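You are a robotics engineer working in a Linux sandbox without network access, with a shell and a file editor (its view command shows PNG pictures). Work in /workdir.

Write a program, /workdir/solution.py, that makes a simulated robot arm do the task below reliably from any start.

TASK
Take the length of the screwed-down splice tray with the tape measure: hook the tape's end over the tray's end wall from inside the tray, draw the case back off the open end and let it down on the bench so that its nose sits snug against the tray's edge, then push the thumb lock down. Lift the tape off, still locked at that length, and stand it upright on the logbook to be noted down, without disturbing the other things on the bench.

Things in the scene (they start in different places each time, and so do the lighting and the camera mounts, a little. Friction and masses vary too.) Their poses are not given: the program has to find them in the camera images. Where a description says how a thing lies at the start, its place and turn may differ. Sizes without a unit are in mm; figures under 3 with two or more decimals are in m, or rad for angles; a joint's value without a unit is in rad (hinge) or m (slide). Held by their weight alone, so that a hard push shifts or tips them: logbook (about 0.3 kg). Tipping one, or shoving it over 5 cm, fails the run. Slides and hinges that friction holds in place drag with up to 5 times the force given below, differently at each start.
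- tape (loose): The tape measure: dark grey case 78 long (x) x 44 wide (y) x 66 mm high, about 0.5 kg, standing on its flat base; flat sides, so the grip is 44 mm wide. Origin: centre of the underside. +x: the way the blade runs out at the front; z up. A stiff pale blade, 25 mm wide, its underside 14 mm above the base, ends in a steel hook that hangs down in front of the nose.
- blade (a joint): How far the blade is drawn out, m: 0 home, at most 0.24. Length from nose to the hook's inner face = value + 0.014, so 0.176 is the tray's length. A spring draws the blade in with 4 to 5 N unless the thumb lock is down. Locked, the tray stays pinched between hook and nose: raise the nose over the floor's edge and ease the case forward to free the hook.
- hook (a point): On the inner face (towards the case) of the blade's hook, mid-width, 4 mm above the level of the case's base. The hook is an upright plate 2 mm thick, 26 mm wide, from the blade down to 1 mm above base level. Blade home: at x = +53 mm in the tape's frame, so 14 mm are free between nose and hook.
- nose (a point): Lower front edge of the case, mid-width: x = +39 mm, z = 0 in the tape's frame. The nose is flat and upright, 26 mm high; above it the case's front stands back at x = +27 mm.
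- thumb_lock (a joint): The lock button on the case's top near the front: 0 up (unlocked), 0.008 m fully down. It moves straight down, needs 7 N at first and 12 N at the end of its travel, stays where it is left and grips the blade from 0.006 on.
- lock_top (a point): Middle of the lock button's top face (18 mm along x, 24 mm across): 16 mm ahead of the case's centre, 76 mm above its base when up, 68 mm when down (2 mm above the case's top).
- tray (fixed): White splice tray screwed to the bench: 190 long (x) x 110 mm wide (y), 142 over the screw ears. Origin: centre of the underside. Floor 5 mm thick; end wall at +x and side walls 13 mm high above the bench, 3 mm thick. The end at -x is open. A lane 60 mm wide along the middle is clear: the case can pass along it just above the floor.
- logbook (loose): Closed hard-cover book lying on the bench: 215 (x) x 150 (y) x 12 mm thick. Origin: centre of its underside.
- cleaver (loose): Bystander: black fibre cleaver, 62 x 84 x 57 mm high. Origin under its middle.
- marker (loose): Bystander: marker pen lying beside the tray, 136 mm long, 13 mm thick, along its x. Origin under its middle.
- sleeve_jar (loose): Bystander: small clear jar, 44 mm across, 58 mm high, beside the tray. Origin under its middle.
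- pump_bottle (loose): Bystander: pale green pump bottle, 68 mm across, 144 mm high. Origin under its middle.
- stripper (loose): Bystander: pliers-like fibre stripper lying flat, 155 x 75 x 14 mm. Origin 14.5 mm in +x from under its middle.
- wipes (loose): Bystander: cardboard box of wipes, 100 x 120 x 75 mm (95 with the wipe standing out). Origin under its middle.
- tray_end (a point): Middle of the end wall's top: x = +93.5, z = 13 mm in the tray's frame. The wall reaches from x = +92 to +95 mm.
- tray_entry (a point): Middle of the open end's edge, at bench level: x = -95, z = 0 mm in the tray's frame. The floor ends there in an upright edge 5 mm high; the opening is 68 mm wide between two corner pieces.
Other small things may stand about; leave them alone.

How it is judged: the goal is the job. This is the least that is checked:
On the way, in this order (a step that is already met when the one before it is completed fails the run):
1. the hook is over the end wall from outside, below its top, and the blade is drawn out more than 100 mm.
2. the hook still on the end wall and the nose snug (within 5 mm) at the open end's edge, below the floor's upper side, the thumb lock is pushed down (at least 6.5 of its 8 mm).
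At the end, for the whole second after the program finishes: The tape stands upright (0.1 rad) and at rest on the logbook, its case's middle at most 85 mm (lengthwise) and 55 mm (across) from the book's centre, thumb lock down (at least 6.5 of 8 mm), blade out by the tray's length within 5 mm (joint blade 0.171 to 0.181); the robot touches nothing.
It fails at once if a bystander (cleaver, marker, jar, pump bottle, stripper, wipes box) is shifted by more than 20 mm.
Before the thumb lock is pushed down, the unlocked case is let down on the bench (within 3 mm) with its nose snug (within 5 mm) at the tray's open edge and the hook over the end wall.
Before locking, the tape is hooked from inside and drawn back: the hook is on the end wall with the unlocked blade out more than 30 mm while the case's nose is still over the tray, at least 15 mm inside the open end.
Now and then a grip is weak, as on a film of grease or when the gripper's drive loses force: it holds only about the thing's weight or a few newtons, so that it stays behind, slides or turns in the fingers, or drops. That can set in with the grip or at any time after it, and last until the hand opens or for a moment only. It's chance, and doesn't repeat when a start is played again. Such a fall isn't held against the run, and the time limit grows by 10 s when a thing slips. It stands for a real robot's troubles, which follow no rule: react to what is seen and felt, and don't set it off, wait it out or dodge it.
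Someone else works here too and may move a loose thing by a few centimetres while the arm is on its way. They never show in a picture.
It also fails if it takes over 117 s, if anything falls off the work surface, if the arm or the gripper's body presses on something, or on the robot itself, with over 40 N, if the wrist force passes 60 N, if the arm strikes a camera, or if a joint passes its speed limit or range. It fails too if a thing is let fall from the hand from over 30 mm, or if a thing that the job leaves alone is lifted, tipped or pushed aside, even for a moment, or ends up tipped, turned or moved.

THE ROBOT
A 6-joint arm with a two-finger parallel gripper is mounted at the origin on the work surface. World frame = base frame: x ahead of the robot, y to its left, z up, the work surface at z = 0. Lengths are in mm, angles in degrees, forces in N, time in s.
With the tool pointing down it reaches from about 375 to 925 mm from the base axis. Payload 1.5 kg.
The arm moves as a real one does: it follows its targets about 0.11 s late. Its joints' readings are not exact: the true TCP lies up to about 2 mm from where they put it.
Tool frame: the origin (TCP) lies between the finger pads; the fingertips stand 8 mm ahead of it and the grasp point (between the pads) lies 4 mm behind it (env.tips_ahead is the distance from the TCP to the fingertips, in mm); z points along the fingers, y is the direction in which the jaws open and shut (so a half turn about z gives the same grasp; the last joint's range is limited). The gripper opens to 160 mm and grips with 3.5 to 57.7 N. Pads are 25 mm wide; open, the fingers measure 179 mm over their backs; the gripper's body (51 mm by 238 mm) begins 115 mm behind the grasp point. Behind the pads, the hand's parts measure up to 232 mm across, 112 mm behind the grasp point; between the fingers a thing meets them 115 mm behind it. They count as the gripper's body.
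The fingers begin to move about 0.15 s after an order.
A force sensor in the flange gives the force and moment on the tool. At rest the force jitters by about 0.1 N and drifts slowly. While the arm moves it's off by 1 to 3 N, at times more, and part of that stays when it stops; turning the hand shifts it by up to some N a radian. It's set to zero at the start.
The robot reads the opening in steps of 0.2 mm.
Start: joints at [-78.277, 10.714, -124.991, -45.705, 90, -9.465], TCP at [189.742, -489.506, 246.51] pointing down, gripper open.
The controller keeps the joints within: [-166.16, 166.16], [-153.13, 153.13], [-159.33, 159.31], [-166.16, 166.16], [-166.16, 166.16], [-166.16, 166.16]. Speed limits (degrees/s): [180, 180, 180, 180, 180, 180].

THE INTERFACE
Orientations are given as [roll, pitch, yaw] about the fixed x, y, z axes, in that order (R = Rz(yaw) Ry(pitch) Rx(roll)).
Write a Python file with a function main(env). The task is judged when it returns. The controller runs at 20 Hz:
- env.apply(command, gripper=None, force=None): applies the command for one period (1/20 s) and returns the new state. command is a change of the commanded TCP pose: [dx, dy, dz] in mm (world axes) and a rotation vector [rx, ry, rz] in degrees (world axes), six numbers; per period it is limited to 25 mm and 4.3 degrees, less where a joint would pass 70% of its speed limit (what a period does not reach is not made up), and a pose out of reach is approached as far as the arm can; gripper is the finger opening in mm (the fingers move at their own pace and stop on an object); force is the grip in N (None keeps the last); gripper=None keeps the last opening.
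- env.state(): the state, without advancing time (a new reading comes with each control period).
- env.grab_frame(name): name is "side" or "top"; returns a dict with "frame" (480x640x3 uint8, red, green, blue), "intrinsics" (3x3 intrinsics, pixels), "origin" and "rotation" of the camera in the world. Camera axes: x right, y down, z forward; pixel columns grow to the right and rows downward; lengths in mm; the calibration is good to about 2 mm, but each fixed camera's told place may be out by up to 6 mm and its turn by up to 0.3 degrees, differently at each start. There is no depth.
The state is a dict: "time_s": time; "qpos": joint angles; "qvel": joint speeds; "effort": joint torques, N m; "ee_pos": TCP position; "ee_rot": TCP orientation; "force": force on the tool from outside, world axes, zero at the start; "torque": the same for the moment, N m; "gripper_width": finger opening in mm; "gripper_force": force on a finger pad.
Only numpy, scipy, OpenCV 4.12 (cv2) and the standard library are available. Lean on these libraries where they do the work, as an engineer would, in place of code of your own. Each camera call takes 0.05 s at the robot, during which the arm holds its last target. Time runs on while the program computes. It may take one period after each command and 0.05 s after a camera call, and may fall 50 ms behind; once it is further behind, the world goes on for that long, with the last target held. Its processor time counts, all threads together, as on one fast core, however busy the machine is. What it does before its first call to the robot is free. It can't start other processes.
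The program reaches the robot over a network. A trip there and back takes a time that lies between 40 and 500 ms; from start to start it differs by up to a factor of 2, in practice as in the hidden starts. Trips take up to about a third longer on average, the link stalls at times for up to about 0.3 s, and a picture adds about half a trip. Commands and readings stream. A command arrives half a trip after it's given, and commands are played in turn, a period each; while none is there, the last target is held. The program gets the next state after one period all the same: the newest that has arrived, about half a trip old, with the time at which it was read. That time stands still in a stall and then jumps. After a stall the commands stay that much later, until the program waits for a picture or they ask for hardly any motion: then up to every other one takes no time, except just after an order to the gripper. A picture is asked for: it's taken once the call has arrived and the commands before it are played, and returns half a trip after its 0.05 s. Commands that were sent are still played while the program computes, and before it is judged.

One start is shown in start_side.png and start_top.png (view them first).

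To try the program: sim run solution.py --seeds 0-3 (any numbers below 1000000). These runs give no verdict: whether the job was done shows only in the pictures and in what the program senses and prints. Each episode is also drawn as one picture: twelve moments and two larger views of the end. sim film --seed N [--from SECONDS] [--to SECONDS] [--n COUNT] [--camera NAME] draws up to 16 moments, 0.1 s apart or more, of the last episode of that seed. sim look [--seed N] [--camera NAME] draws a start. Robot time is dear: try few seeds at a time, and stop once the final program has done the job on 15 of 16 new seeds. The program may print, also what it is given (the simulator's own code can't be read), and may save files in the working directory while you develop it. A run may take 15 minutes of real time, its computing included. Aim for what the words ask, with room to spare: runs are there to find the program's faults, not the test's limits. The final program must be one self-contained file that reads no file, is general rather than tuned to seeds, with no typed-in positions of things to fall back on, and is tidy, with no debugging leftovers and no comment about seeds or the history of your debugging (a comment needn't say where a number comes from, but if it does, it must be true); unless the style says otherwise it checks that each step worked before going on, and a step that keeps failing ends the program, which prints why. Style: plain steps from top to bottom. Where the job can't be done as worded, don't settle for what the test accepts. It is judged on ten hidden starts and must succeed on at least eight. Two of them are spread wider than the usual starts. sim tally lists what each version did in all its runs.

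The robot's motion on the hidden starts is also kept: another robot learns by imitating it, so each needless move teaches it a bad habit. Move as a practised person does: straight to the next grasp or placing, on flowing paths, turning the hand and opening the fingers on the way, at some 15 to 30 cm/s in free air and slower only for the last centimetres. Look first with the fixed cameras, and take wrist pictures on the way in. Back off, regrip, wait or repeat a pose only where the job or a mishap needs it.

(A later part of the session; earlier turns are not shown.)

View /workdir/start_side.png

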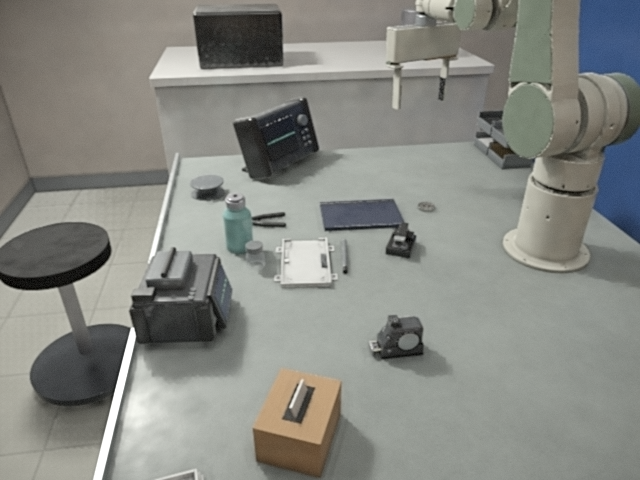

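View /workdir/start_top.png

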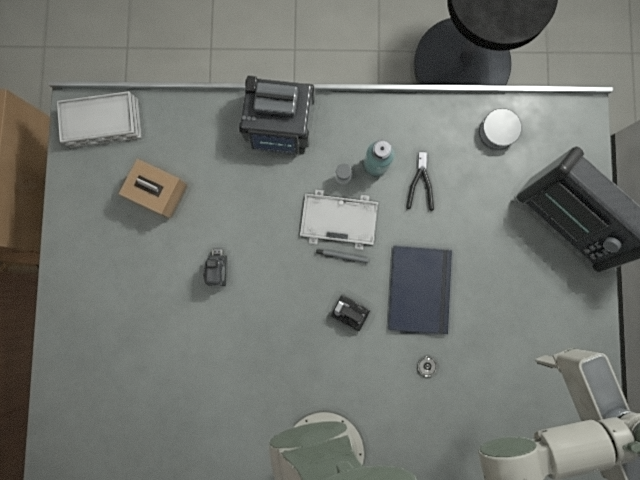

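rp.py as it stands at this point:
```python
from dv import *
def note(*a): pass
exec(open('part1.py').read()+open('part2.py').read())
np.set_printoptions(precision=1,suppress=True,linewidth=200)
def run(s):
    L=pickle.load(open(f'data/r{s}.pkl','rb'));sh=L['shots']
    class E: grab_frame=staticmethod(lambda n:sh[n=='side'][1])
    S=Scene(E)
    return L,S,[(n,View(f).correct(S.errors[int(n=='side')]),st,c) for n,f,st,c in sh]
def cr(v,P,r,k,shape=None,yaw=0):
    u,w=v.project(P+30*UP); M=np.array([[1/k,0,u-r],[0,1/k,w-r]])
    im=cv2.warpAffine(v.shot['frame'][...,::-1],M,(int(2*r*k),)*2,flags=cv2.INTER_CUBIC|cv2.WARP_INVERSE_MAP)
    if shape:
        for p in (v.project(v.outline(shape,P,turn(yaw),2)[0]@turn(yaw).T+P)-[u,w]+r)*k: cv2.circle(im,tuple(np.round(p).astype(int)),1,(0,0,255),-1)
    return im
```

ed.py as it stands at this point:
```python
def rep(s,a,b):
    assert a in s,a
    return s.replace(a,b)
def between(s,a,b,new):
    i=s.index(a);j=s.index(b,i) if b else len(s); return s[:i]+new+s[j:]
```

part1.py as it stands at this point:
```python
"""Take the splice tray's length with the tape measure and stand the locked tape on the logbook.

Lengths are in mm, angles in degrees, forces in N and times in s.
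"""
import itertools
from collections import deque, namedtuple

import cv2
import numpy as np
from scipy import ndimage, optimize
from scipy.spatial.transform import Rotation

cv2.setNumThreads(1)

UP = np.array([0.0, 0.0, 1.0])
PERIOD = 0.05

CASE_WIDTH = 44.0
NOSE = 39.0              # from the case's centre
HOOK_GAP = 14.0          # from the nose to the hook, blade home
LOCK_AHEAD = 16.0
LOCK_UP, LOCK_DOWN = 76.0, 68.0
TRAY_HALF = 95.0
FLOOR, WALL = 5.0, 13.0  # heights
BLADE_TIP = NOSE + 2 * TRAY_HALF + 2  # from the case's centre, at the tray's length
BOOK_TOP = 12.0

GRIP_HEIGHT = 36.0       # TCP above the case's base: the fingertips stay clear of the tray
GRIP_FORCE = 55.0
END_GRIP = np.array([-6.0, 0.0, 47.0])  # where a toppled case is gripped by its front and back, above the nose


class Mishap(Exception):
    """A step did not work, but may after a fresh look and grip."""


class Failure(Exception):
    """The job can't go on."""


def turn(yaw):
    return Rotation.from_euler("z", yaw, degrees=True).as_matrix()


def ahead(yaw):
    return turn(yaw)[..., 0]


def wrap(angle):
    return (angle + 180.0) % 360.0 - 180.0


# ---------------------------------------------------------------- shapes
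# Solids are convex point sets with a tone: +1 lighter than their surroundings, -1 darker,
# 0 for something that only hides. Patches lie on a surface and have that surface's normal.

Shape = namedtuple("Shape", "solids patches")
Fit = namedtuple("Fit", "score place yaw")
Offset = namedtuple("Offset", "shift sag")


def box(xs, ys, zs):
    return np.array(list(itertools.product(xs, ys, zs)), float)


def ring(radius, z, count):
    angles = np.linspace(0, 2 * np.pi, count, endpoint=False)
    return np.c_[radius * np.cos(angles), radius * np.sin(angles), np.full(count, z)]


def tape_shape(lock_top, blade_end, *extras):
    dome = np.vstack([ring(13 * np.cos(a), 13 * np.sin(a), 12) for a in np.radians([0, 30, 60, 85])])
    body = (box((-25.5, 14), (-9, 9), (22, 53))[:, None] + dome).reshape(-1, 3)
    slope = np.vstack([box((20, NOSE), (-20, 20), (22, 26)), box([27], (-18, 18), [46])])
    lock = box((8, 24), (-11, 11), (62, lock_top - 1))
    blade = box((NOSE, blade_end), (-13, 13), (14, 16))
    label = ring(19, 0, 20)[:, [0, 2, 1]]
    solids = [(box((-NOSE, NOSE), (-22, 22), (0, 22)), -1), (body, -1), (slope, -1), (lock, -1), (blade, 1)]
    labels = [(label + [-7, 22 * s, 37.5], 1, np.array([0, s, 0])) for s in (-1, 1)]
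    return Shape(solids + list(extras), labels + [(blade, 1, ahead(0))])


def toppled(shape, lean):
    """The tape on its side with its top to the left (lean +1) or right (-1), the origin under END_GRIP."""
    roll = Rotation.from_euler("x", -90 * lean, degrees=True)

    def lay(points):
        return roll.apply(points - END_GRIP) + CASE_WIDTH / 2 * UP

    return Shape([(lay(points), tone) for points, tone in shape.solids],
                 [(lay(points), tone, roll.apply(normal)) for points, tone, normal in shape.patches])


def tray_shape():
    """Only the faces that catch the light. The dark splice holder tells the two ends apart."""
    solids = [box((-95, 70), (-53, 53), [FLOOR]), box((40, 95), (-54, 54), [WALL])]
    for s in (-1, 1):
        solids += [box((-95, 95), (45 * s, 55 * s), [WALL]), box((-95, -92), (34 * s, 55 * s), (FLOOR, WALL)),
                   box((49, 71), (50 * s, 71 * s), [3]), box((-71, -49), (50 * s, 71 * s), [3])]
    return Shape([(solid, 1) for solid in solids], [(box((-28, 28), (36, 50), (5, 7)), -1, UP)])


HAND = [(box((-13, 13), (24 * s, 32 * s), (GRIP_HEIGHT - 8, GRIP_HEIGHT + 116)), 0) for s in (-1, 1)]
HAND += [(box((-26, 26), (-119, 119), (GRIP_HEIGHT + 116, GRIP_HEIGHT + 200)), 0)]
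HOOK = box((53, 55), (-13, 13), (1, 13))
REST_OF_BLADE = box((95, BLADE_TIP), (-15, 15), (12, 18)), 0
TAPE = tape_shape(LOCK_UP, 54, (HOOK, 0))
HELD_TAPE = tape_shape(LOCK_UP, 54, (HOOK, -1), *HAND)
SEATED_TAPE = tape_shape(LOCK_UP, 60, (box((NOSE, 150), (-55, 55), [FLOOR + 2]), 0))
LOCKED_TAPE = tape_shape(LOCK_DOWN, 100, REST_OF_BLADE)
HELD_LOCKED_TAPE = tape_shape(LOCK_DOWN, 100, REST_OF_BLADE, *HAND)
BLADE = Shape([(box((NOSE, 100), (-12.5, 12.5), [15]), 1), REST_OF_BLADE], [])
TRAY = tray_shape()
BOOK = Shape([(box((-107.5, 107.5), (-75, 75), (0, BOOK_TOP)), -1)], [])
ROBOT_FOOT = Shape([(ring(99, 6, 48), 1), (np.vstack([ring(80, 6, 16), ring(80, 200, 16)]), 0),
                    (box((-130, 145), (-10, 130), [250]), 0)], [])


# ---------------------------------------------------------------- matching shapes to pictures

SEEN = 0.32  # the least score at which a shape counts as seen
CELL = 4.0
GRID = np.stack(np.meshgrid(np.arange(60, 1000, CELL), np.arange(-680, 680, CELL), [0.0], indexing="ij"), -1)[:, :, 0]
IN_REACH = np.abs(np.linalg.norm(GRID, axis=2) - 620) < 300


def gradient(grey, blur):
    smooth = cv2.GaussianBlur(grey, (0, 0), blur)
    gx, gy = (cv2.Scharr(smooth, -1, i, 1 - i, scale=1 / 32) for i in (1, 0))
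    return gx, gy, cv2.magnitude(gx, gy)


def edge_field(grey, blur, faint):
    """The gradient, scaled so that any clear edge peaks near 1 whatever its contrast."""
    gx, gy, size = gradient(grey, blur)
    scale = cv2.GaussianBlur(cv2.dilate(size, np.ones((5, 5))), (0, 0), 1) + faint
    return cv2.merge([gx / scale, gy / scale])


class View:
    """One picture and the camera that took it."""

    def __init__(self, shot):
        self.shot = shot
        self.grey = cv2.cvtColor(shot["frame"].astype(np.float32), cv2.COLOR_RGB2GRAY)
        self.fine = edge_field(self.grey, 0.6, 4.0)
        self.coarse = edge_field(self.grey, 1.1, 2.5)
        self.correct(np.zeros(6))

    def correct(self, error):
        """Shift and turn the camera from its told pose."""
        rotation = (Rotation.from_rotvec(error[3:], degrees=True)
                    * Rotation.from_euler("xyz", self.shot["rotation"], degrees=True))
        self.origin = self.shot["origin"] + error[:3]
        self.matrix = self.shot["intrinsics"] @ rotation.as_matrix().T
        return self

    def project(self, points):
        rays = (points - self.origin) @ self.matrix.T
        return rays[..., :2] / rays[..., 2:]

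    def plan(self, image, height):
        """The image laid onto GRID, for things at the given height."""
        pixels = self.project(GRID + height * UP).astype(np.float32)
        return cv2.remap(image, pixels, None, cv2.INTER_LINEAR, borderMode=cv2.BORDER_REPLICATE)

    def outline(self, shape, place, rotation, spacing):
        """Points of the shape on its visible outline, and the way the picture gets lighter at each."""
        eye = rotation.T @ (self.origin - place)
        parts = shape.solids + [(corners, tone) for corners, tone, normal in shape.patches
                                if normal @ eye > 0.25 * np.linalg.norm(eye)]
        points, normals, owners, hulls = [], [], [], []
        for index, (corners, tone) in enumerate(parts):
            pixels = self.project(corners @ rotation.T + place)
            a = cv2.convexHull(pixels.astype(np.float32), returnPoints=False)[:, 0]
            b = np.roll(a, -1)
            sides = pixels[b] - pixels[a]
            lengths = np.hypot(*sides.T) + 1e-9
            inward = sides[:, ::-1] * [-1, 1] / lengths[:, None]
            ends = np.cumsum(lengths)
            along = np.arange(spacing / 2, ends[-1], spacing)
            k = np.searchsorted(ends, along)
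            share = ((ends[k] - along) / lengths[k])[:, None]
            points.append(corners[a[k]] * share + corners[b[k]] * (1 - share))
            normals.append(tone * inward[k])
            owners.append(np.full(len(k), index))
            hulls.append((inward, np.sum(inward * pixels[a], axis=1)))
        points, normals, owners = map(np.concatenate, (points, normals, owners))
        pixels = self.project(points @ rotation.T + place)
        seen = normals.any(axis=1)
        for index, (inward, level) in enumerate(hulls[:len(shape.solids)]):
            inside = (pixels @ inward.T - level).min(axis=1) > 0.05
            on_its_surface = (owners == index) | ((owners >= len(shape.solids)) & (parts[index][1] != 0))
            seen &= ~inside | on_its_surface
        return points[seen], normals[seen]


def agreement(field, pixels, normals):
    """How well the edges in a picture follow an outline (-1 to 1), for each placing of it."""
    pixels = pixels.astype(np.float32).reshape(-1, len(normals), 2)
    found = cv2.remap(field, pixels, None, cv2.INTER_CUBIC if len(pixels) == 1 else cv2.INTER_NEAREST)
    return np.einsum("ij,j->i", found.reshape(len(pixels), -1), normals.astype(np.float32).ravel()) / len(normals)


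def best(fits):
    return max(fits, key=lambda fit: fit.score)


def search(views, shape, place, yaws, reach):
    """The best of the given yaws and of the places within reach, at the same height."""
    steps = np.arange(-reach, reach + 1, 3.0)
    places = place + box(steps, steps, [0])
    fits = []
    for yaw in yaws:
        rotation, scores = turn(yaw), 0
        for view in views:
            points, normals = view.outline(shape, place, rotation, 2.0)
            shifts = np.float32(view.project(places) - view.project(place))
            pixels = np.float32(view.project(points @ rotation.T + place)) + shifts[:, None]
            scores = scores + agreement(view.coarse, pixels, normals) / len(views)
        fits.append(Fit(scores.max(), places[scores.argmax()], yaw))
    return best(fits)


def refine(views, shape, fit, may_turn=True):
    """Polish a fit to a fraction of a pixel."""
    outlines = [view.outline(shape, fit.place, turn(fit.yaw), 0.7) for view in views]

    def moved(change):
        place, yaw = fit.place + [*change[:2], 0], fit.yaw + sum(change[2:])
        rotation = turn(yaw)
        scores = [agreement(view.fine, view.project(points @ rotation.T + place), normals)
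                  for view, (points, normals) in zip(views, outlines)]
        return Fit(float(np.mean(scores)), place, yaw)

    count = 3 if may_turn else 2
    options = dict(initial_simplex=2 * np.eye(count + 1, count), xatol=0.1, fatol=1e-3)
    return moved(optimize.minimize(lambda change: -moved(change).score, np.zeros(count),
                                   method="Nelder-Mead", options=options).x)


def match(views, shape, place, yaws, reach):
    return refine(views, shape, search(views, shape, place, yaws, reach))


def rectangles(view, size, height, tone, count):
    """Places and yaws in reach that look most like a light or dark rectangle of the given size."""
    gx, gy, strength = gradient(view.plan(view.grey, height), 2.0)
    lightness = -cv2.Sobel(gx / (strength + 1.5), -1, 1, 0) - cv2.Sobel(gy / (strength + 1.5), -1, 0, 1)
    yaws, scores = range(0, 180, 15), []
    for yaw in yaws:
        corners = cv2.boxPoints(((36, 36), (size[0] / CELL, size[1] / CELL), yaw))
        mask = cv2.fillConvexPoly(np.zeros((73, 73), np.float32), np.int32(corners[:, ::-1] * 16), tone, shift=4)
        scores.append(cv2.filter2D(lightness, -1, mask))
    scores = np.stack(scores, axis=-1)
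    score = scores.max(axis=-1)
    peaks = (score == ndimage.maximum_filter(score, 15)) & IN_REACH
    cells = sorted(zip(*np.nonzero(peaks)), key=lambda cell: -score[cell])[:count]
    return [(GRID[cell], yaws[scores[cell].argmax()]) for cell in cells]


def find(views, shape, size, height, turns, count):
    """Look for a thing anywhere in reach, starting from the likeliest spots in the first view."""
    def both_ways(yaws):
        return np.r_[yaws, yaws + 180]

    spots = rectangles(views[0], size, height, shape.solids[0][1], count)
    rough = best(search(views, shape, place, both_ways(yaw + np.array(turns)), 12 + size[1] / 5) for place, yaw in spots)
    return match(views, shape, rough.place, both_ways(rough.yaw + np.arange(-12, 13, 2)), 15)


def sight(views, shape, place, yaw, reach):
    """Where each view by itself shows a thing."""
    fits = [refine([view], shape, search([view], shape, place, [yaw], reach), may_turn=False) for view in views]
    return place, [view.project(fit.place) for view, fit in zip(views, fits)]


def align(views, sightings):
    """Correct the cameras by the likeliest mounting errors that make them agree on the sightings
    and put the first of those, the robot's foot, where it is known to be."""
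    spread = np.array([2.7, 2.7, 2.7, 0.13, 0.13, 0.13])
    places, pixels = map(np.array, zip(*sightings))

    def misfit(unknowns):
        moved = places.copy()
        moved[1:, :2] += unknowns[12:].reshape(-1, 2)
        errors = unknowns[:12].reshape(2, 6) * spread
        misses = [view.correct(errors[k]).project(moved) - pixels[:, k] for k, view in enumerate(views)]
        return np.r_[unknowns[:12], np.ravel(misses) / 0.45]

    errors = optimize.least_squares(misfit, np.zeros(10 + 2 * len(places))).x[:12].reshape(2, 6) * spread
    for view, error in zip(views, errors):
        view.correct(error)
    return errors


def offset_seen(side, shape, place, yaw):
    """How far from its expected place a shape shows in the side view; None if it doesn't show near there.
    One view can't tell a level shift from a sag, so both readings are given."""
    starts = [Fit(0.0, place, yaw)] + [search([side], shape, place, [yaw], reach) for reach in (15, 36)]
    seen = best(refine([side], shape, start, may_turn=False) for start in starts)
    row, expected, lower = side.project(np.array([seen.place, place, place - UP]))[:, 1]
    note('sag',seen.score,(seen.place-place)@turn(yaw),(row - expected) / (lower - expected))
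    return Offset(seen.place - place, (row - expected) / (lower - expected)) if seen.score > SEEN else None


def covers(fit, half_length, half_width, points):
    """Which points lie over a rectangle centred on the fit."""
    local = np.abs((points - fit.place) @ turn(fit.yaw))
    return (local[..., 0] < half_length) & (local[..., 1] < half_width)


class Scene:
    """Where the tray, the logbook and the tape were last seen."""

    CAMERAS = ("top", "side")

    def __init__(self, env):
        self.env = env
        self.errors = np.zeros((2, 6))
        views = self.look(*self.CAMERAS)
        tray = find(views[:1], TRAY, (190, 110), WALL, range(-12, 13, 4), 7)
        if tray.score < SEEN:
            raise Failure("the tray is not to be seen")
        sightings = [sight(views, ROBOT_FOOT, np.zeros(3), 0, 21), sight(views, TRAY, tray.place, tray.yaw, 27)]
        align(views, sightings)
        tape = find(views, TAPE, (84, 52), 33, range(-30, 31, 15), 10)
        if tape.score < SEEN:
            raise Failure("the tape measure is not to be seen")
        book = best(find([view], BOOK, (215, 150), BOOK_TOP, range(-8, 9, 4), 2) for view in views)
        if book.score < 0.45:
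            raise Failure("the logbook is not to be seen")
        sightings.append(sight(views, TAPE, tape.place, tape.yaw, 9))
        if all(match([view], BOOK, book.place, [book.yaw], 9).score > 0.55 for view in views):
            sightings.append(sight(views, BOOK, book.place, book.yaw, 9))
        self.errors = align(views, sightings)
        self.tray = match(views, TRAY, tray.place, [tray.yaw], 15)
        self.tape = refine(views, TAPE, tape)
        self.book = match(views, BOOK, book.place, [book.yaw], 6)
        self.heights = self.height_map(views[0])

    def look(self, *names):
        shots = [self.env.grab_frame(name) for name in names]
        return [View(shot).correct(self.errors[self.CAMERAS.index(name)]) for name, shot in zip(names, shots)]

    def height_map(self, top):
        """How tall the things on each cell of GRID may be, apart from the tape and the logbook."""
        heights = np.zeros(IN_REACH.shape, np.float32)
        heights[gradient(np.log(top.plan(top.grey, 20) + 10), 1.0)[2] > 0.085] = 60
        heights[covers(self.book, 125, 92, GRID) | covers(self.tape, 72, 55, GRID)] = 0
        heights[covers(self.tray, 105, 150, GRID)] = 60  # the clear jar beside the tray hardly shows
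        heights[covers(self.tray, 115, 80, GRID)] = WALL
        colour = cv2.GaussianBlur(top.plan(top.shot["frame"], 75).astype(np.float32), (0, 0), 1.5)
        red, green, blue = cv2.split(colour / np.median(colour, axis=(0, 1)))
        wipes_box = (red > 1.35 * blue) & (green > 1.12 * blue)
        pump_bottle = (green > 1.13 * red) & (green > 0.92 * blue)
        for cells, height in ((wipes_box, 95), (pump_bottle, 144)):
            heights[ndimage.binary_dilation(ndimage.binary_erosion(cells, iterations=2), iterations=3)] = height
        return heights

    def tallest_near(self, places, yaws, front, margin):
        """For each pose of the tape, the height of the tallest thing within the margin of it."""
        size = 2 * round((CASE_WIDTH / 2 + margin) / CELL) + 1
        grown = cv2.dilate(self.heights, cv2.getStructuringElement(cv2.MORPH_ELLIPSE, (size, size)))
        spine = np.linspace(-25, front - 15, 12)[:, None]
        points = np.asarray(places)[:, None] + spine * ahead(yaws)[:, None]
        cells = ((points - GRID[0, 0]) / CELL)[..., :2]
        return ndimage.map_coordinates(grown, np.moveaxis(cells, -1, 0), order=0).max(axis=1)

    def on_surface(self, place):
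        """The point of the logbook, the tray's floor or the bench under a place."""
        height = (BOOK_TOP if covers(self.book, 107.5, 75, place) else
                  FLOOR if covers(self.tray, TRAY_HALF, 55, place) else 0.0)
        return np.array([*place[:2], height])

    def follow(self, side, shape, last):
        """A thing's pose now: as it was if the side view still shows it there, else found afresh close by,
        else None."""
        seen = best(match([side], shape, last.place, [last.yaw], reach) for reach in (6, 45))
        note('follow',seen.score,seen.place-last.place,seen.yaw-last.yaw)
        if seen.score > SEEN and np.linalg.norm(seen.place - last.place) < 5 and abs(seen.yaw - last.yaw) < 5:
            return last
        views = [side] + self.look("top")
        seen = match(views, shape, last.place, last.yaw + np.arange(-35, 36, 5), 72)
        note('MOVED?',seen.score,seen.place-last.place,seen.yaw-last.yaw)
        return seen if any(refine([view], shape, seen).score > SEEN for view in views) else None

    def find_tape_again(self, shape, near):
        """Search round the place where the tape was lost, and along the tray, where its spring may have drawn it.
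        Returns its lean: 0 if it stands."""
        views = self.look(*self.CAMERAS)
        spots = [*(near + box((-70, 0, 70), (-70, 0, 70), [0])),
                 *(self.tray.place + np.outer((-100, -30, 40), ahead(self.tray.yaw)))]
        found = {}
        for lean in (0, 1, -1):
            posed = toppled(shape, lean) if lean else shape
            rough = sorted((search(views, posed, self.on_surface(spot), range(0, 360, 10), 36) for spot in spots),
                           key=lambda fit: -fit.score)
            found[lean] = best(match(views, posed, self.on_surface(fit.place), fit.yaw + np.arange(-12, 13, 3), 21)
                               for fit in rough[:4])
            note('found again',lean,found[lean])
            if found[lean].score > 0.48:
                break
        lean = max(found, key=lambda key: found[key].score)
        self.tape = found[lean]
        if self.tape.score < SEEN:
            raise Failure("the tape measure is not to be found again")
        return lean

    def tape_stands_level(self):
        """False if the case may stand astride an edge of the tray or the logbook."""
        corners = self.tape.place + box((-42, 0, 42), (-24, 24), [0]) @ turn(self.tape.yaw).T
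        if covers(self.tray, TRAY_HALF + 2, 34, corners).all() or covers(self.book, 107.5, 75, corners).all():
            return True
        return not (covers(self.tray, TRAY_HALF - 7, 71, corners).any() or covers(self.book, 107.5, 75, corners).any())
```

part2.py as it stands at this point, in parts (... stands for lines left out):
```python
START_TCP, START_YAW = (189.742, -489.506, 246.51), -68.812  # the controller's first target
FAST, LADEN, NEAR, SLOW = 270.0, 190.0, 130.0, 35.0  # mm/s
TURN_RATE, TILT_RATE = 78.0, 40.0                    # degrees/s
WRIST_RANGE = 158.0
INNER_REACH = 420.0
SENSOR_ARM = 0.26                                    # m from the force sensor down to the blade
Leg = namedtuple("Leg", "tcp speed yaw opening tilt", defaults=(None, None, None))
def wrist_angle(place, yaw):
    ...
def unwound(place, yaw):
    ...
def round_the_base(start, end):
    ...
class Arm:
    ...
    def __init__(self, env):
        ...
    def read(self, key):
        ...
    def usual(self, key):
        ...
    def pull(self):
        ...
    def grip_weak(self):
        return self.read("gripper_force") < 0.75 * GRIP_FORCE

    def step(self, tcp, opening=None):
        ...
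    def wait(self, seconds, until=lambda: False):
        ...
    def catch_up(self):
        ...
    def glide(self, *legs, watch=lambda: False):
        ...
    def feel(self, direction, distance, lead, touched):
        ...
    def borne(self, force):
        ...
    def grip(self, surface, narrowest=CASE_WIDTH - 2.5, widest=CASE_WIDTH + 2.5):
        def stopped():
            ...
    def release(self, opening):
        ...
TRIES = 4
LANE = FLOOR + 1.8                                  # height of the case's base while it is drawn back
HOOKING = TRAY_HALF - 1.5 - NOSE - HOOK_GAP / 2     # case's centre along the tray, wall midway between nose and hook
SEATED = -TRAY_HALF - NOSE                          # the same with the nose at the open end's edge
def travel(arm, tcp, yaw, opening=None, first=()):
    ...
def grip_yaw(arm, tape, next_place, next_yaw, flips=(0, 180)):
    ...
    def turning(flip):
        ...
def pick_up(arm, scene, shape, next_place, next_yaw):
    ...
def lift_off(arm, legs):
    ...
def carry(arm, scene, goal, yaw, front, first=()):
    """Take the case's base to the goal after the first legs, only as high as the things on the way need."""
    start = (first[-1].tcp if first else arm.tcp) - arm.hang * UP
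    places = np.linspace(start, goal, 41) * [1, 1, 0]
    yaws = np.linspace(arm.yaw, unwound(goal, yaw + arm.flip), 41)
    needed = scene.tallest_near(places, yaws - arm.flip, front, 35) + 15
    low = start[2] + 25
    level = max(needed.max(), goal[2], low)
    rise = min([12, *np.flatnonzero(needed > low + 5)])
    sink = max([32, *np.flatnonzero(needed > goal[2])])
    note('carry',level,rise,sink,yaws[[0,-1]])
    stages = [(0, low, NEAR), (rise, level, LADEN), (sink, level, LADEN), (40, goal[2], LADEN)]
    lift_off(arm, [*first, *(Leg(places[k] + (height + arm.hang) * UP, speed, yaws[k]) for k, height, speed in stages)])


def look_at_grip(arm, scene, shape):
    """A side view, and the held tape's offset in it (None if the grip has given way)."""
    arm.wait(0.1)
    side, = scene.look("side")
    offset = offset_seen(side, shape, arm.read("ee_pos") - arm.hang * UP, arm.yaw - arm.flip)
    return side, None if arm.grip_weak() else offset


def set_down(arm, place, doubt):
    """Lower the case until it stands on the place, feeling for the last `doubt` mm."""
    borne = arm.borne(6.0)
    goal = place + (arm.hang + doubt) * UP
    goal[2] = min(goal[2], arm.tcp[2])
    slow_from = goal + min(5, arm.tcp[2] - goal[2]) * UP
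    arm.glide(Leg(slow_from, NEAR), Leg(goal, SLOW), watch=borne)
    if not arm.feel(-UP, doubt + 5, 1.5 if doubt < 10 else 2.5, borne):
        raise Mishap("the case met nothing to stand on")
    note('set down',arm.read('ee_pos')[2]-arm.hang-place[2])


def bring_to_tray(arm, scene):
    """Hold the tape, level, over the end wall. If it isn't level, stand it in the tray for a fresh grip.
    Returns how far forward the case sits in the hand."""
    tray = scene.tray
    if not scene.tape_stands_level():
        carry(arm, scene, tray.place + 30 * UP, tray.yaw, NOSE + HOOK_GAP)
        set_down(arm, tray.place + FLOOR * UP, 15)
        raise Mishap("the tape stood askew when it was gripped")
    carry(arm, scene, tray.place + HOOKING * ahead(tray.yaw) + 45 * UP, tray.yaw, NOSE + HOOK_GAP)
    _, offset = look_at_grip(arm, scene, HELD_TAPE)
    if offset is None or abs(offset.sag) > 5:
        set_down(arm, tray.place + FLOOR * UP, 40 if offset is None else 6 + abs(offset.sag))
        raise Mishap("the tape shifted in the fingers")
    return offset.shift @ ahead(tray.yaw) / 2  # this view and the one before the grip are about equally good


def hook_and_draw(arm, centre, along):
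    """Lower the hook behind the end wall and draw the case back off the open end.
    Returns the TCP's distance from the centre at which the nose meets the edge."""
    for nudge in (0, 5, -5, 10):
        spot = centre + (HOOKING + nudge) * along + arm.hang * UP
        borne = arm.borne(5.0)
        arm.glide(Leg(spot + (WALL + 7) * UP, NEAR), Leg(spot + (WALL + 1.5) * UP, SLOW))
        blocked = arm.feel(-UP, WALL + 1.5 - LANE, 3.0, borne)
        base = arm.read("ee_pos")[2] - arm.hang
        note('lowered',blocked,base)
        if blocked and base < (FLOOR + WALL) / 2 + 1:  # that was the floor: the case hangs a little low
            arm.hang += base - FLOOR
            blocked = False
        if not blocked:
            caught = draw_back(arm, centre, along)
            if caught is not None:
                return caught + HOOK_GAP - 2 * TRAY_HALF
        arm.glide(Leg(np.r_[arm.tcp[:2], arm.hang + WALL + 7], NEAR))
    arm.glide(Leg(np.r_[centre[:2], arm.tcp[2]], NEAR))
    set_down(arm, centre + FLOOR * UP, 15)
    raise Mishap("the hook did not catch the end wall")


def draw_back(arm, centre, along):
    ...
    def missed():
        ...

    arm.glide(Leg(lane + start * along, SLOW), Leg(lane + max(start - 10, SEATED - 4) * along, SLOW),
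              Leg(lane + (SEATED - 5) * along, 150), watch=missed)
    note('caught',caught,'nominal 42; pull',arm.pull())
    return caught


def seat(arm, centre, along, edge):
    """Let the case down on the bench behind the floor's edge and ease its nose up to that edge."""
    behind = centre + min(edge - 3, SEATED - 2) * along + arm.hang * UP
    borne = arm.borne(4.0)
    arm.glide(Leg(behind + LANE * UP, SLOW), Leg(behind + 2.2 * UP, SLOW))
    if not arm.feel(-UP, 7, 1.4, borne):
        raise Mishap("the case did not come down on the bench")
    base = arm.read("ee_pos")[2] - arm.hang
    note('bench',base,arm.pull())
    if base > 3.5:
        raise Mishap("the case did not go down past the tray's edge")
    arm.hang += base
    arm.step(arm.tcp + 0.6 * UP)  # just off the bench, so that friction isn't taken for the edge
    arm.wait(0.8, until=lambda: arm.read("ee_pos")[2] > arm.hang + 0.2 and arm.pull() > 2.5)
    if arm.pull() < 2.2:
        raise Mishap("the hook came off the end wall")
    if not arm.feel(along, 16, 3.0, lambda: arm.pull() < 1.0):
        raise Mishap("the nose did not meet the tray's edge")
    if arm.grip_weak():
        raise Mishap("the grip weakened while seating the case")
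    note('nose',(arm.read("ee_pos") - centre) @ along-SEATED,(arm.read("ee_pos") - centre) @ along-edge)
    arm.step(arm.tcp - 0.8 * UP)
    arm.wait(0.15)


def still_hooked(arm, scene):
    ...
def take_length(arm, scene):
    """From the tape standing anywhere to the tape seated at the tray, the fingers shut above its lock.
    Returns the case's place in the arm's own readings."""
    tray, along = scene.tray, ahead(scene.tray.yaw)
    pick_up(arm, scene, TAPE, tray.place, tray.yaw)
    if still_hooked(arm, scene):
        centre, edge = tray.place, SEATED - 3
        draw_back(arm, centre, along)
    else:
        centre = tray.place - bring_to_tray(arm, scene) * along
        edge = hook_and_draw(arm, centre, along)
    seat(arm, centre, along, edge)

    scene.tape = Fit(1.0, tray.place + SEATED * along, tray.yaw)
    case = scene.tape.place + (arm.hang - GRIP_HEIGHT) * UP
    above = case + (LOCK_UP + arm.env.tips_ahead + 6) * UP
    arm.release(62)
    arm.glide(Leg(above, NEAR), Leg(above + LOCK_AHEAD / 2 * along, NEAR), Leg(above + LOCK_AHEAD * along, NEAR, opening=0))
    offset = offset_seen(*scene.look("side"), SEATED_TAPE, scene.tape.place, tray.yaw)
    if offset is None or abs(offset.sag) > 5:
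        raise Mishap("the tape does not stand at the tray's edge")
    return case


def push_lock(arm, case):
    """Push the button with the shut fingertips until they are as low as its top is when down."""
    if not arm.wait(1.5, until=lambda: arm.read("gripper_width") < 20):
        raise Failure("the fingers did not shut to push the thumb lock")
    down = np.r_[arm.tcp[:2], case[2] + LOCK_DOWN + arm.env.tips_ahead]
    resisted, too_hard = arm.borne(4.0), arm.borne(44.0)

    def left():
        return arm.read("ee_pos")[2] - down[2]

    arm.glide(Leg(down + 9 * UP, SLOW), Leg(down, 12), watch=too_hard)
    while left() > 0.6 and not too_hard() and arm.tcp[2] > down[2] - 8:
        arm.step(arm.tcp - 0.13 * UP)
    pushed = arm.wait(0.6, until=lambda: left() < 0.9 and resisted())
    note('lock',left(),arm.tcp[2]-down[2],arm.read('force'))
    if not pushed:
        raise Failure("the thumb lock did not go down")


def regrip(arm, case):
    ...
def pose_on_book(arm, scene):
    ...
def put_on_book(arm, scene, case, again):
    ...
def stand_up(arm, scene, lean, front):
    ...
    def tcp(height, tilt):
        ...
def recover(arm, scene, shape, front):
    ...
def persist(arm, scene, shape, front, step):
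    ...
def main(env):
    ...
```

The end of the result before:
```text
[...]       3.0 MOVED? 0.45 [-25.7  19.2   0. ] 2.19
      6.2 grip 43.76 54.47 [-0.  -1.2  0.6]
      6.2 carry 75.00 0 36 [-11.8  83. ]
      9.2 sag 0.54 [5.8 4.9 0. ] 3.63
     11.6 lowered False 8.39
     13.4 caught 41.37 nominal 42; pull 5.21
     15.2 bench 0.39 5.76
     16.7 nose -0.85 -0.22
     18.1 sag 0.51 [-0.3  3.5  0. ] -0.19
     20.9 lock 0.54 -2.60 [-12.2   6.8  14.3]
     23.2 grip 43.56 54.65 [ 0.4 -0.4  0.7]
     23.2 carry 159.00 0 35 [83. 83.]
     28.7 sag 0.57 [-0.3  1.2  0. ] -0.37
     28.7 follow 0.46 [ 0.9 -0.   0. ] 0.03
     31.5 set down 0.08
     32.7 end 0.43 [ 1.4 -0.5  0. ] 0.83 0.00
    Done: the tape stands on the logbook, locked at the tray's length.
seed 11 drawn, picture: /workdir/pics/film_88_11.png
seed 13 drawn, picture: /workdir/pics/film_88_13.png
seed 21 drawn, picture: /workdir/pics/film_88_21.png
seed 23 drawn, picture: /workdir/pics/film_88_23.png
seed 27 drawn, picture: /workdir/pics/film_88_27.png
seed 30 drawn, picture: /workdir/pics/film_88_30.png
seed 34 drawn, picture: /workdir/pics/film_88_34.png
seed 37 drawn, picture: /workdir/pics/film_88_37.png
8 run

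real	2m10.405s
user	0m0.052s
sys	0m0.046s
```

```bash
cd /workdir; python3 - <<'E'
from rp import *
ims=[]
for sd,idx in ((21,(4,5,6)),(30,(4,5,6)),(34,(4,5,6)),(27,(4,)),(13,(4,)),(11,(3,))):
  L,S,V=run(sd)
  for i in idx:
    n,v,st,c=V[i]
    if len(idx)==1: ims.append(cr(v,st['ee_pos']-36.5*UP,50,4.5,HELD_TAPE,S.tray.yaw));print(st['ee_pos']-c[:3],st['qvel']);continue
    ims.append(cr(v,S.tray.place+SEATED*ahead(S.tray.yaw),50,4.5,SEATED_TAPE,S.tray.yaw))
cv2.imwrite('pics/a.png',grid(ims,3))
L=pickle.load(open('data/r34.pkl','rb'))
for r in L['rows']:
    s=r[0]
    if 25.5<s['time_s']<27: print('%.2f'%s['time_s'],s['ee_pos'],r[1][2].round(),s['force'],'%.1f %.1f'%(s['gripper_width'],s['gripper_force']))
E
```

View /workdir/pics/a.png

```text
[-1.2  0.3 -0.7] [-0.2 -0.1  0.4 -0.  -0.8 -0.1]
[-0.1  0.3  0.1] [-0.1 -0.1 -0.1 -0.  -0.3 -0. ]
[-1.4  1.  -0.7] [-0.3 -0.   0.4  0.   0.1 -0.2]
25.54 [695.1 -84.9  37.2] 37.0 [-1.1  0.9  1.4] 43.6 55.0
25.60 [695.1 -84.9  37.2] 37.0 [-1.6  0.5  1.8] 43.6 55.0
25.64 [695.1 -84.9  37.2] 37.0 [-2.   0.6  2.3] 43.6 55.0
25.70 [695.1 -84.9  37.2] 37.0 [-2.2  0.3  2.8] 43.8 43.4
25.74 [695.1 -84.9  37.2] 38.0 [-2.4  0.1  3.4] 43.8 41.7
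25.80 [695.1 -84.9  37.2] 39.0 [-2.6  0.2  3.6] 43.8 41.4
25.84 [695.1 -84.9  37.1] 40.0 [-2.4  0.1  3.5] 43.8 41.4
25.90 [695.1 -84.9  37.1] 42.0 [-2.5  0.   3.7] 43.8 41.4
25.95 [695.1 -84.9  37.1] 43.0 [-2.3 -0.4  3.2] 43.8 41.4
26.00 [695.1 -84.8  37.1] 43.0 [-2.1 -0.1  3.3] 43.8 41.4
26.04 [695.1 -84.8  37.1] 44.0 [-0.7 -0.7  0.7] 43.8 41.4
26.10 [694.9 -84.6  37.2] 45.0 [ 4.  -1.1 -3.7] 43.8 41.4
26.14 [694.8 -84.   37.6] 46.0 [ 3.6 -0.3 -5.1] 43.8 41.4
26.19 [694.6 -83.3  38.6] 47.0 [ 3.5  0.9 -5.8] 43.8 41.4
26.24 [694.6 -83.   40. ] 49.0 [ 3.6  1.1 -4.3] 43.8 41.4
26.29 [694.6 -82.9  41.4] 53.0 [ 2.7  0.8 -4.6] 43.8 41.4
26.35 [694.6 -82.8  42.8] 57.0 [ 2.8  0.9 -4.4] 43.8 41.4
26.40 [694.6 -82.5  43.8] 63.0 [ 2.3  0.1 -4.1] 43.8 41.4
26.45 [694.5 -81.8  44.5] 70.0 [ 2.5 -0.  -5. ] 43.8 41.4
26.50 [694.4 -80.9  45.4] 77.0 [ 3.2 -0.3 -5.3] 43.8 41.4
26.55 [694.2 -79.9  46.7] 85.0 [ 3.3  0.6 -5.8] 43.8 41.4
26.59 [694.  -79.2  48.4] 93.0 [ 3.6  0.5 -5.9] 43.8 41.4
26.64 [693.9 -78.6  51.6] 101.0 [ 3.4  1.3 -6. ] 43.8 41.4
26.69 [693.8 -78.5  56. ] 106.0 [ 2.7  0.6 -5.6] 43.8 41.4
26.75 [693.6 -78.9  62.6] 110.0 [ 3.   0.5 -5.7] 43.6 41.4
26.80 [693.4 -79.1  69.2] 112.0 [ 2.5  0.2 -6.2] 43.2 41.4
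26.85 [694.  -79.   77.3] 112.0 [ 2.2  1.8 -1.5] 31.9 0.0
26.89 [694.6 -79.3  85. ] 112.0 [ 2.1  0.3 -0.7] 15.4 0.0
26.94 [694.9 -79.5  94. ] 112.0 [ 1.5  0.2 -0.6] 5.3 0.0
```

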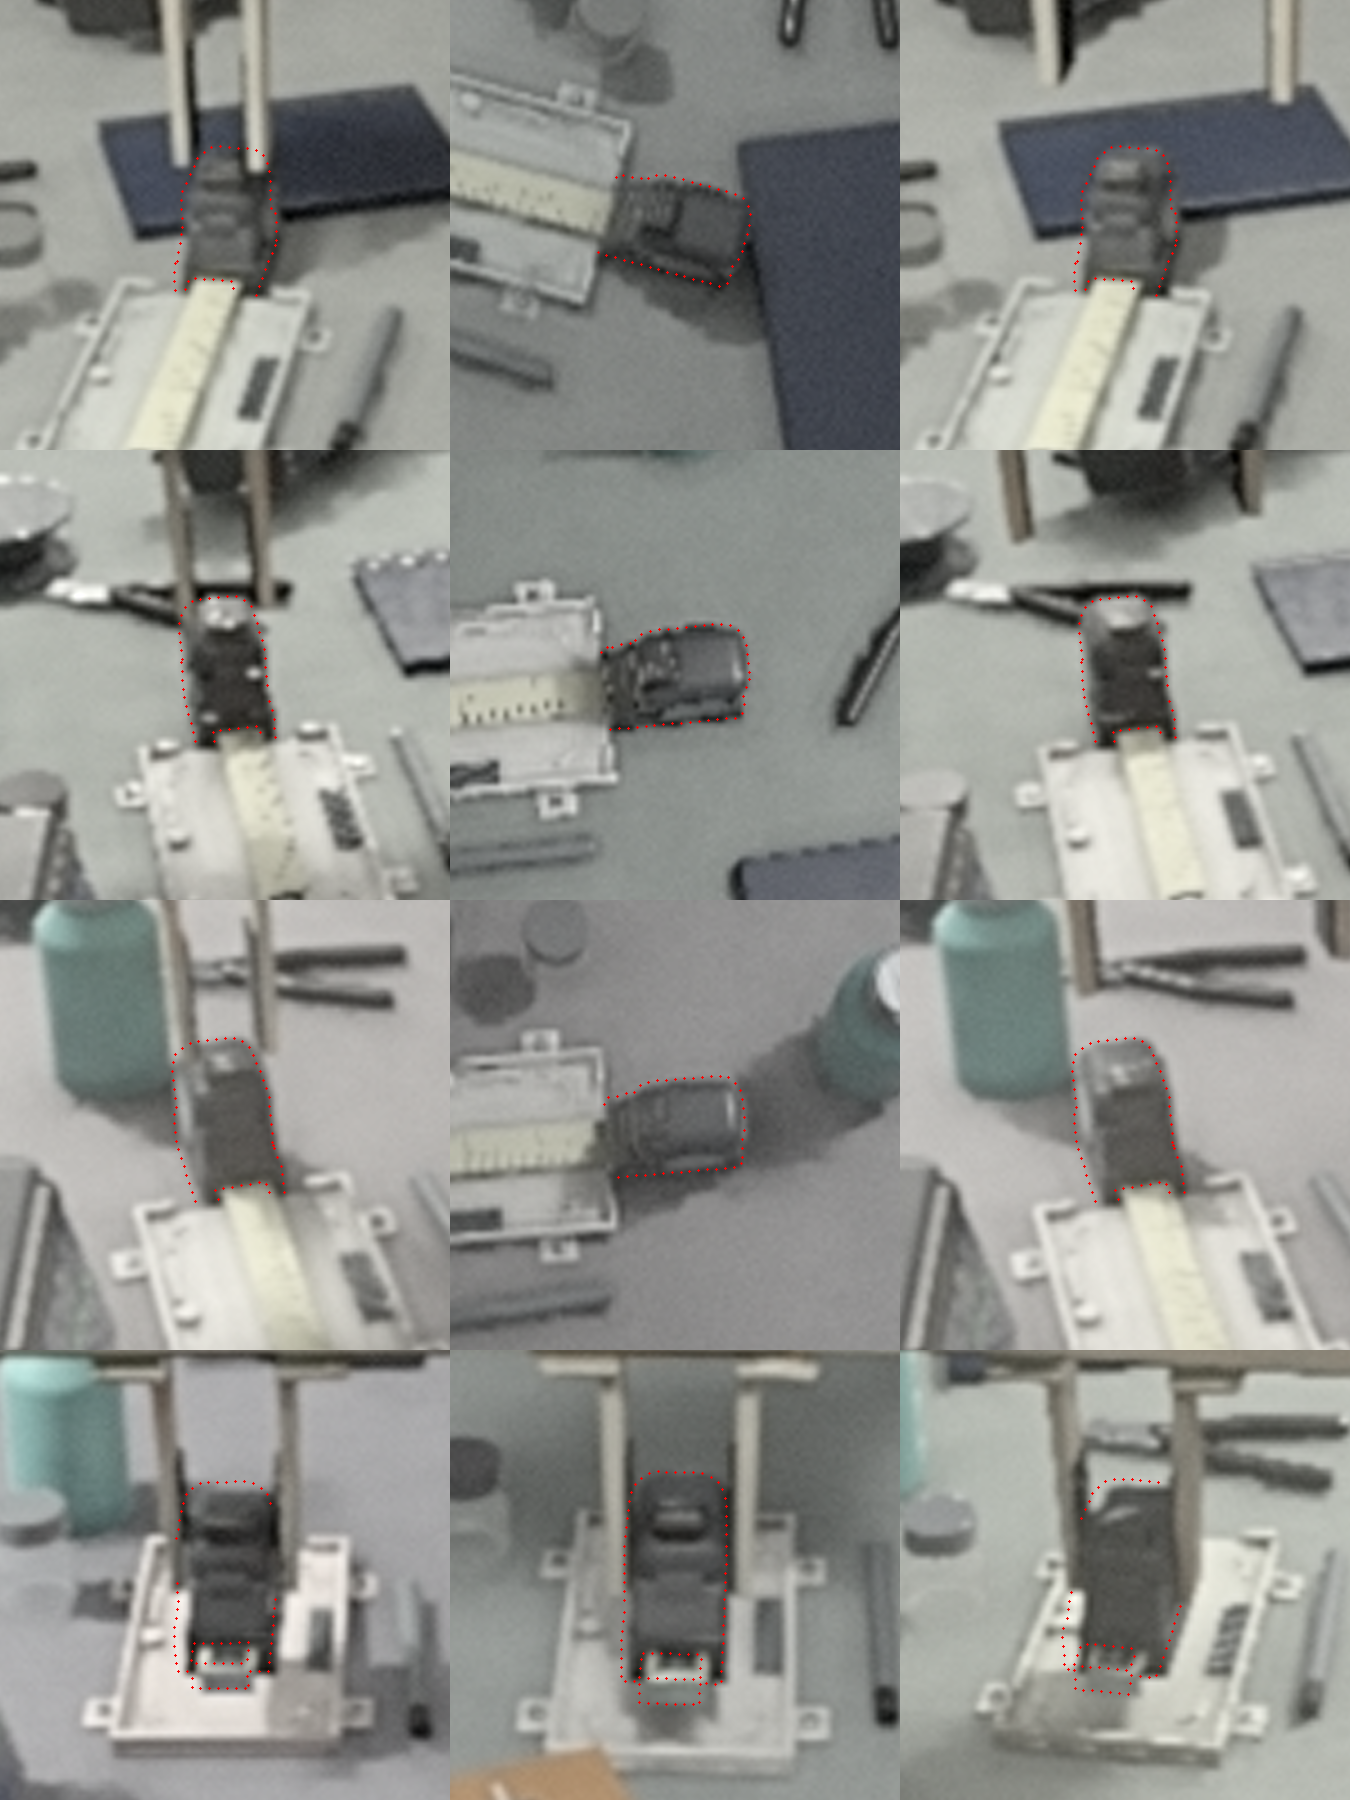

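```bash
cd /workdir; python3 - <<'E'
from ed import *
s=open('part1.py').read()
s=rep(s,'''    seen = best(refine([side], shape, start, may_turn=False) for start in starts)
''','''    seen = max((refine([side], shape, start, may_turn=False) for start in starts),
               key=lambda fit: fit.score - 0.003 * np.linalg.norm(fit.place - place))
''')
s=between(s,"    def find_tape_again","    def tape_stands_level",'''    def find_tape_again(self, shapes, near, yaw):
        """Search round the pose in which the tape was lost, and along the tray, where its spring may have drawn it.
        Returns its lean: 0 if it stands."""
        views = self.look(*self.CAMERAS)
        spots = [*(near + box((-70, 0, 70), (-70, 0, 70), [0])),
                 *(self.tray.place + np.outer((-130, -60, 10, 50), ahead(self.tray.yaw)))]

        def locate(shape, yaws):
            rough = sorted((search(views, shape, self.on_surface(spot), yaws, 36) for spot in spots),
                           key=lambda fit: -fit.score)
            return best(match(views, shape, self.on_surface(fit.place), fit.yaw + np.arange(-12, 13, 3), 21)
                        for fit in rough[:4])

        found = {0: best(locate(shape, yaw + np.arange(-80, 81, 10)) for shape in shapes)}
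        if found[0].score < 0.42:
            found.update({lean: locate(toppled(shapes[0], lean), range(0, 360, 10)) for lean in (1, -1)})
        note('found again',*[(k,round(f.score,2),f.place,round(f.yaw)) for k,f in found.items()])
        lean = max(found, key=lambda key: found[key].score)
        self.tape = found[lean]
        if self.tape.score < 0.8 * SEEN or all(refine([view], toppled(shapes[0], lean) if lean else shapes[0], self.tape).score < 0 for view in views):
            raise Failure("the tape measure is not to be found again")
        return lean

''')
s=between(s,"        if self.tape.score < 0.8 * SEEN or",'            raise Failure("the tape measure is not to be found again',"        if self.tape.score < 0.28:\n")
s=between(s,"SEATED_TAPE =","LOCKED_TAPE =","DRAWN_TAPE = tape_shape(LOCK_UP, 60, (box((NOSE, 150), (-55, 55), [FLOOR + 2]), 0))  # blade out over the tray\n")
open('part1.py','w').write(s)

s=open('part2.py').read()
s=rep(s,"0.75 * GRIP_FORCE","0.92 * GRIP_FORCE")
s=between(s,"    places = np.linspace(start, goal, 41)","def look_at_grip",'''    places = np.linspace(start, goal, 41) * [1, 1, 0]
    yaws = np.linspace(arm.yaw, unwound(goal, yaw + arm.flip), 41)
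    gone = np.linalg.norm(places - places[0], axis=1)
    close, wide = (scene.tallest_near(places, yaws - arm.flip, front, margin) for margin in (15, 35))
    heights = np.where(np.minimum(gone, gone[::-1]) < 50, close, wide) + 15
    heights = np.maximum(heights, np.linspace(start[2] + 20, goal[2], 41))
    heights = np.minimum(np.maximum.accumulate(heights), np.maximum.accumulate(heights[::-1])[::-1])  # a single hump
    heights = (heights - 0.5 * np.abs(gone[:, None] - gone)).max(axis=1)                              # with easy slopes
    legs = [Leg(place + (height + arm.hang) * UP, LADEN, hand_yaw)
            for place, height, hand_yaw in zip(places, heights, yaws)]
    lift_off(arm, [*first, Leg(start + (arm.hang + 15) * UP, 90), *legs, Leg(goal + arm.hang * UP, NEAR)])


''')
s=rep(s,'''feeling for the last `doubt` mm."""''','''feeling for the last `doubt` mm.
    Returns how much sooner than expected it touched."""''')
s=rep(s,"-arm.hang-place[2])\n",'-arm.hang-place[2])\n    return arm.read("ee_pos")[2] - arm.hang - place[2]\n')
s=between(s,"    if offset is None or abs(offset.sag) > 5:\n        set_down","def hook_and_draw",'''    if offset is not None and abs(offset.sag) < 6 and np.linalg.norm(offset.shift) < 14:
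        return offset.shift / 2  # this view and the one before the grip are about equally good
    early = set_down(arm, tray.place + FLOOR * UP, 40 if offset is None else 6 + abs(offset.sag))
    if early > 1.2 or arm.grip_weak():
        raise Mishap("the tape shifted in the fingers")
    arm.glide(Leg(arm.tcp + 20 * UP, NEAR))
    arm.wait(0.5)
    return np.zeros(3)


''')
s=rep(s,"Returns how far forward the case sits in the hand.","Returns how far the case sits from the middle of the hand.")
s=rep(s,"bring_to_tray(arm, scene) * along","bring_to_tray(arm, scene)")
s=between(s,"    scene.tape = Fit(1.0, tray.place + SEATED","def push_lock",'''    case = arm.tcp - GRIP_HEIGHT * UP
    return case + (SEATED - (case - tray.place) @ along) * along


''')
s=rep(s,"    seat(arm, centre, along, edge)\n\n","    seat(arm, centre, along, edge)\n")
s=rep(s,'''to the tape seated at the tray, the fingers shut above its lock.
    Returns the case's place in the arm's own readings."""''','''to the tape hooked and seated at the tray. Returns the case's place."""''')
s=between(s,"def push_lock",'    if not arm.wait(1.5, until=lambda: arm.read("gripper_width") < 20)','''def push_lock(arm, case, along):
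    """Let go, and push the button with the shut fingertips until they are as low as its top is when down."""
    bench = arm.hang - arm.gripped_at
    down = np.r_[(case + LOCK_AHEAD * along)[:2], bench + LOCK_DOWN + arm.env.tips_ahead]
    above = down + (LOCK_UP - LOCK_DOWN + 6) * UP
    arm.release(62)
    arm.glide(Leg(np.r_[arm.tcp[:2], above[2] - 4], NEAR), Leg(above, 60, opening=0))
''')
s=rep(s,"    bench = arm.hang - arm.gripped_at\n    down = np.r_[(case + LOCK_AHEAD * along)[:2], bench + LOCK_DOWN + arm.env.tips_ahead]","    down = case + LOCK_AHEAD * along + (LOCK_DOWN + arm.env.tips_ahead) * UP")
s=rep(s,"    down = np.r_[arm.tcp[:2], case[2] + LOCK_DOWN + arm.env.tips_ahead]\n","")
open('part2.py','w').write(s)
E
sed -n '/^def seat/,/^def pose_on_book/p' part2.py; python3 - <<'E'
from rp import *
import re
for sd in (0,1,2,4,5,6,7,8,9,10,11,13,23,27,34,37):
    L=pickle.load(open(f'data/r{sd}.pkl','rb'));R=[r[0] for r in L['rows']]
    P=[(s['ee_pos'][2],s['force'][2]) for s in R if s['gripper_width']<3 and s['force'][2]>5 and s['ee_pos'][2]<90]
    G=sorted(b['gripper_force'] for a,b,c in zip(R,R[3:],R[6:]) if min(a['gripper_force'],c['gripper_force'])>52)
    print(sd,'first contact z %.2f lowest %.2f maxF %.1f'%(P[0][0],min(p[0] for p in P),max(p[1] for p in P)),'min pad %.1f'%G[0])
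txt=open('all.txt').read()
for sd,tm in dict(re.findall(r"seed (\d+): ran.*\n.*moved \d+ mm at ([\d.]+)",txt)).items():
    L,S,V=run(sd);r=min(L['rows'],key=lambda r:abs(r[0]['time_s']-float(tm)));d=r[0]['ee_pos']-S.tape.place;print(sd,'moved at',np.linalg.norm(d).round(),np.hypot(*d[:2]).round())
E
```

```text
def seat(arm, centre, along, edge):
    """Let the case down on the bench behind the floor's edge and ease its nose up to that edge."""
    behind = centre + min(edge - 3, SEATED - 2) * along + arm.hang * UP
    borne = arm.borne(4.0)
    arm.glide(Leg(behind + LANE * UP, SLOW), Leg(behind + 2.2 * UP, SLOW))
    if not arm.feel(-UP, 7, 1.4, borne):
        raise Mishap("the case did not come down on the bench")
    base = arm.read("ee_pos")[2] - arm.hang
    note('bench',base,arm.pull())
    if base > 3.5:
        raise Mishap("the case did not go down past the tray's edge")
    arm.hang += base
    arm.step(arm.tcp + 0.6 * UP)  # just off the bench, so that friction isn't taken for the edge
    arm.wait(0.8, until=lambda: arm.read("ee_pos")[2] > arm.hang + 0.2 and arm.pull() > 2.5)
    if arm.pull() < 2.2:
        raise Mishap("the hook came off the end wall")
    if not arm.feel(along, 16, 3.0, lambda: arm.pull() < 1.0):
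        raise Mishap("the nose did not meet the tray's edge")
    if arm.grip_weak():
        raise Mishap("the grip weakened while seating the case")
    note('nose',(arm.read("ee_pos") - centre) @ along-SEATED,(arm.read("ee_pos") - centre) @ along-edge)
    arm.step(arm.tcp - 0.8 * UP)
    arm.wait(0.15)


def still_hooked(arm, scene):
    """After a regrip in line with the tray: raise the case to the lane's height and feel for the blade's pull."""
    in_line = abs(wrap(scene.tape.yaw - scene.tray.yaw)) < 10 and covers(scene.tray, 160, 10, scene.tape.place)
    if not (in_line and scene.tape_stands_level()):
        return False
    arm.glide(Leg(np.r_[arm.tcp[:2], LANE + arm.hang], SLOW, unwound(arm.tcp, scene.tray.yaw + arm.flip)))
    arm.wait(0.5)
    return arm.pull() > 2.2


def take_length(arm, scene):
    """From the tape standing anywhere to the tape hooked and seated at the tray. Returns the case's place."""
    tray, along = scene.tray, ahead(scene.tray.yaw)
    pick_up(arm, scene, TAPE, tray.place, tray.yaw)
    if still_hooked(arm, scene):
        centre, edge = tray.place, SEATED - 3
        draw_back(arm, centre, along)
    else:
        centre = tray.place - bring_to_tray(arm, scene)
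        edge = hook_and_draw(arm, centre, along)
    seat(arm, centre, along, edge)
    case = arm.tcp - GRIP_HEIGHT * UP
    return case + (SEATED - (case - tray.place) @ along) * along


def push_lock(arm, case, along):
    """Let go, and push the button with the shut fingertips until they are as low as its top is when down."""
    down = case + LOCK_AHEAD * along + (LOCK_DOWN + arm.env.tips_ahead) * UP
    above = down + (LOCK_UP - LOCK_DOWN + 6) * UP
    arm.release(62)
    arm.glide(Leg(np.r_[arm.tcp[:2], above[2] - 4], NEAR), Leg(above, 60, opening=0))
    if not arm.wait(1.5, until=lambda: arm.read("gripper_width") < 20):
        raise Failure("the fingers did not shut to push the thumb lock")
    resisted, too_hard = arm.borne(4.0), arm.borne(44.0)

    def left():
        return arm.read("ee_pos")[2] - down[2]

    arm.glide(Leg(down + 9 * UP, SLOW), Leg(down, 12), watch=too_hard)
    while left() > 0.6 and not too_hard() and arm.tcp[2] > down[2] - 8:
        arm.step(arm.tcp - 0.13 * UP)
    pushed = arm.wait(0.6, until=lambda: left() < 0.9 and resisted())
    note('lock',left(),arm.tcp[2]-down[2],arm.read('force'))
    if not pushed:
        raise Failure("the thumb lock did not go down")


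def regrip(arm, case):
    """From the pushed button back to the case's sides."""
    above = case + (LOCK_UP + arm.env.tips_ahead) * UP
    arm.glide(Leg(np.r_[arm.tcp[:2], above[2]], 60), Leg(above, 60, opening=66))
    arm.glide(Leg(case + (GRIP_HEIGHT + 6) * UP, NEAR), Leg(case + GRIP_HEIGHT * UP, SLOW))
    arm.grip(0.0)


def pose_on_book(arm, scene):
0 first contact z 84.06 lowest 75.93 maxF 19.6 min pad 54.9
1 first contact z 84.12 lowest 76.20 maxF 20.6 min pad 54.9
2 first contact z 84.16 lowest 76.53 maxF 20.5 min pad 55.0
4 first contact z 84.08 lowest 76.17 maxF 18.6 min pad 55.0
5 first contact z 84.16 lowest 76.74 maxF 16.6 min pad 54.9
6 first contact z 84.15 lowest 76.51 maxF 16.6 min pad 55.0
7 first contact z 84.24 lowest 76.63 maxF 16.7 min pad 54.8
8 first contact z 84.19 lowest 76.30 maxF 17.8 min pad 54.9
9 first contact z 84.07 lowest 76.12 maxF 17.6 min pad 54.6
10 first contact z 84.27 lowest 76.62 maxF 18.1 min pad 54.8
11 first contact z 84.17 lowest 76.37 maxF 14.4 min pad 55.0
13 first contact z 84.15 lowest 76.28 maxF 17.2 min pad 55.0
23 first contact z 84.11 lowest 76.14 maxF 16.7 min pad 54.1
27 first contact z 84.14 lowest 76.67 maxF 15.1 min pad 54.3
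34 first contact z 84.23 lowest 76.55 maxF 17.9 min pad 54.6
37 first contact z 84.17 lowest 76.34 maxF 18.3 min pad 54.9
2 moved at 203.0 114.0
3 moved at 292.0 215.0
8 moved at 199.0 139.0
9 moved at 197.0 136.0
13 moved at 284.0 190.0
23 moved at 302.0 233.0
27 moved at 300.0 212.0
```

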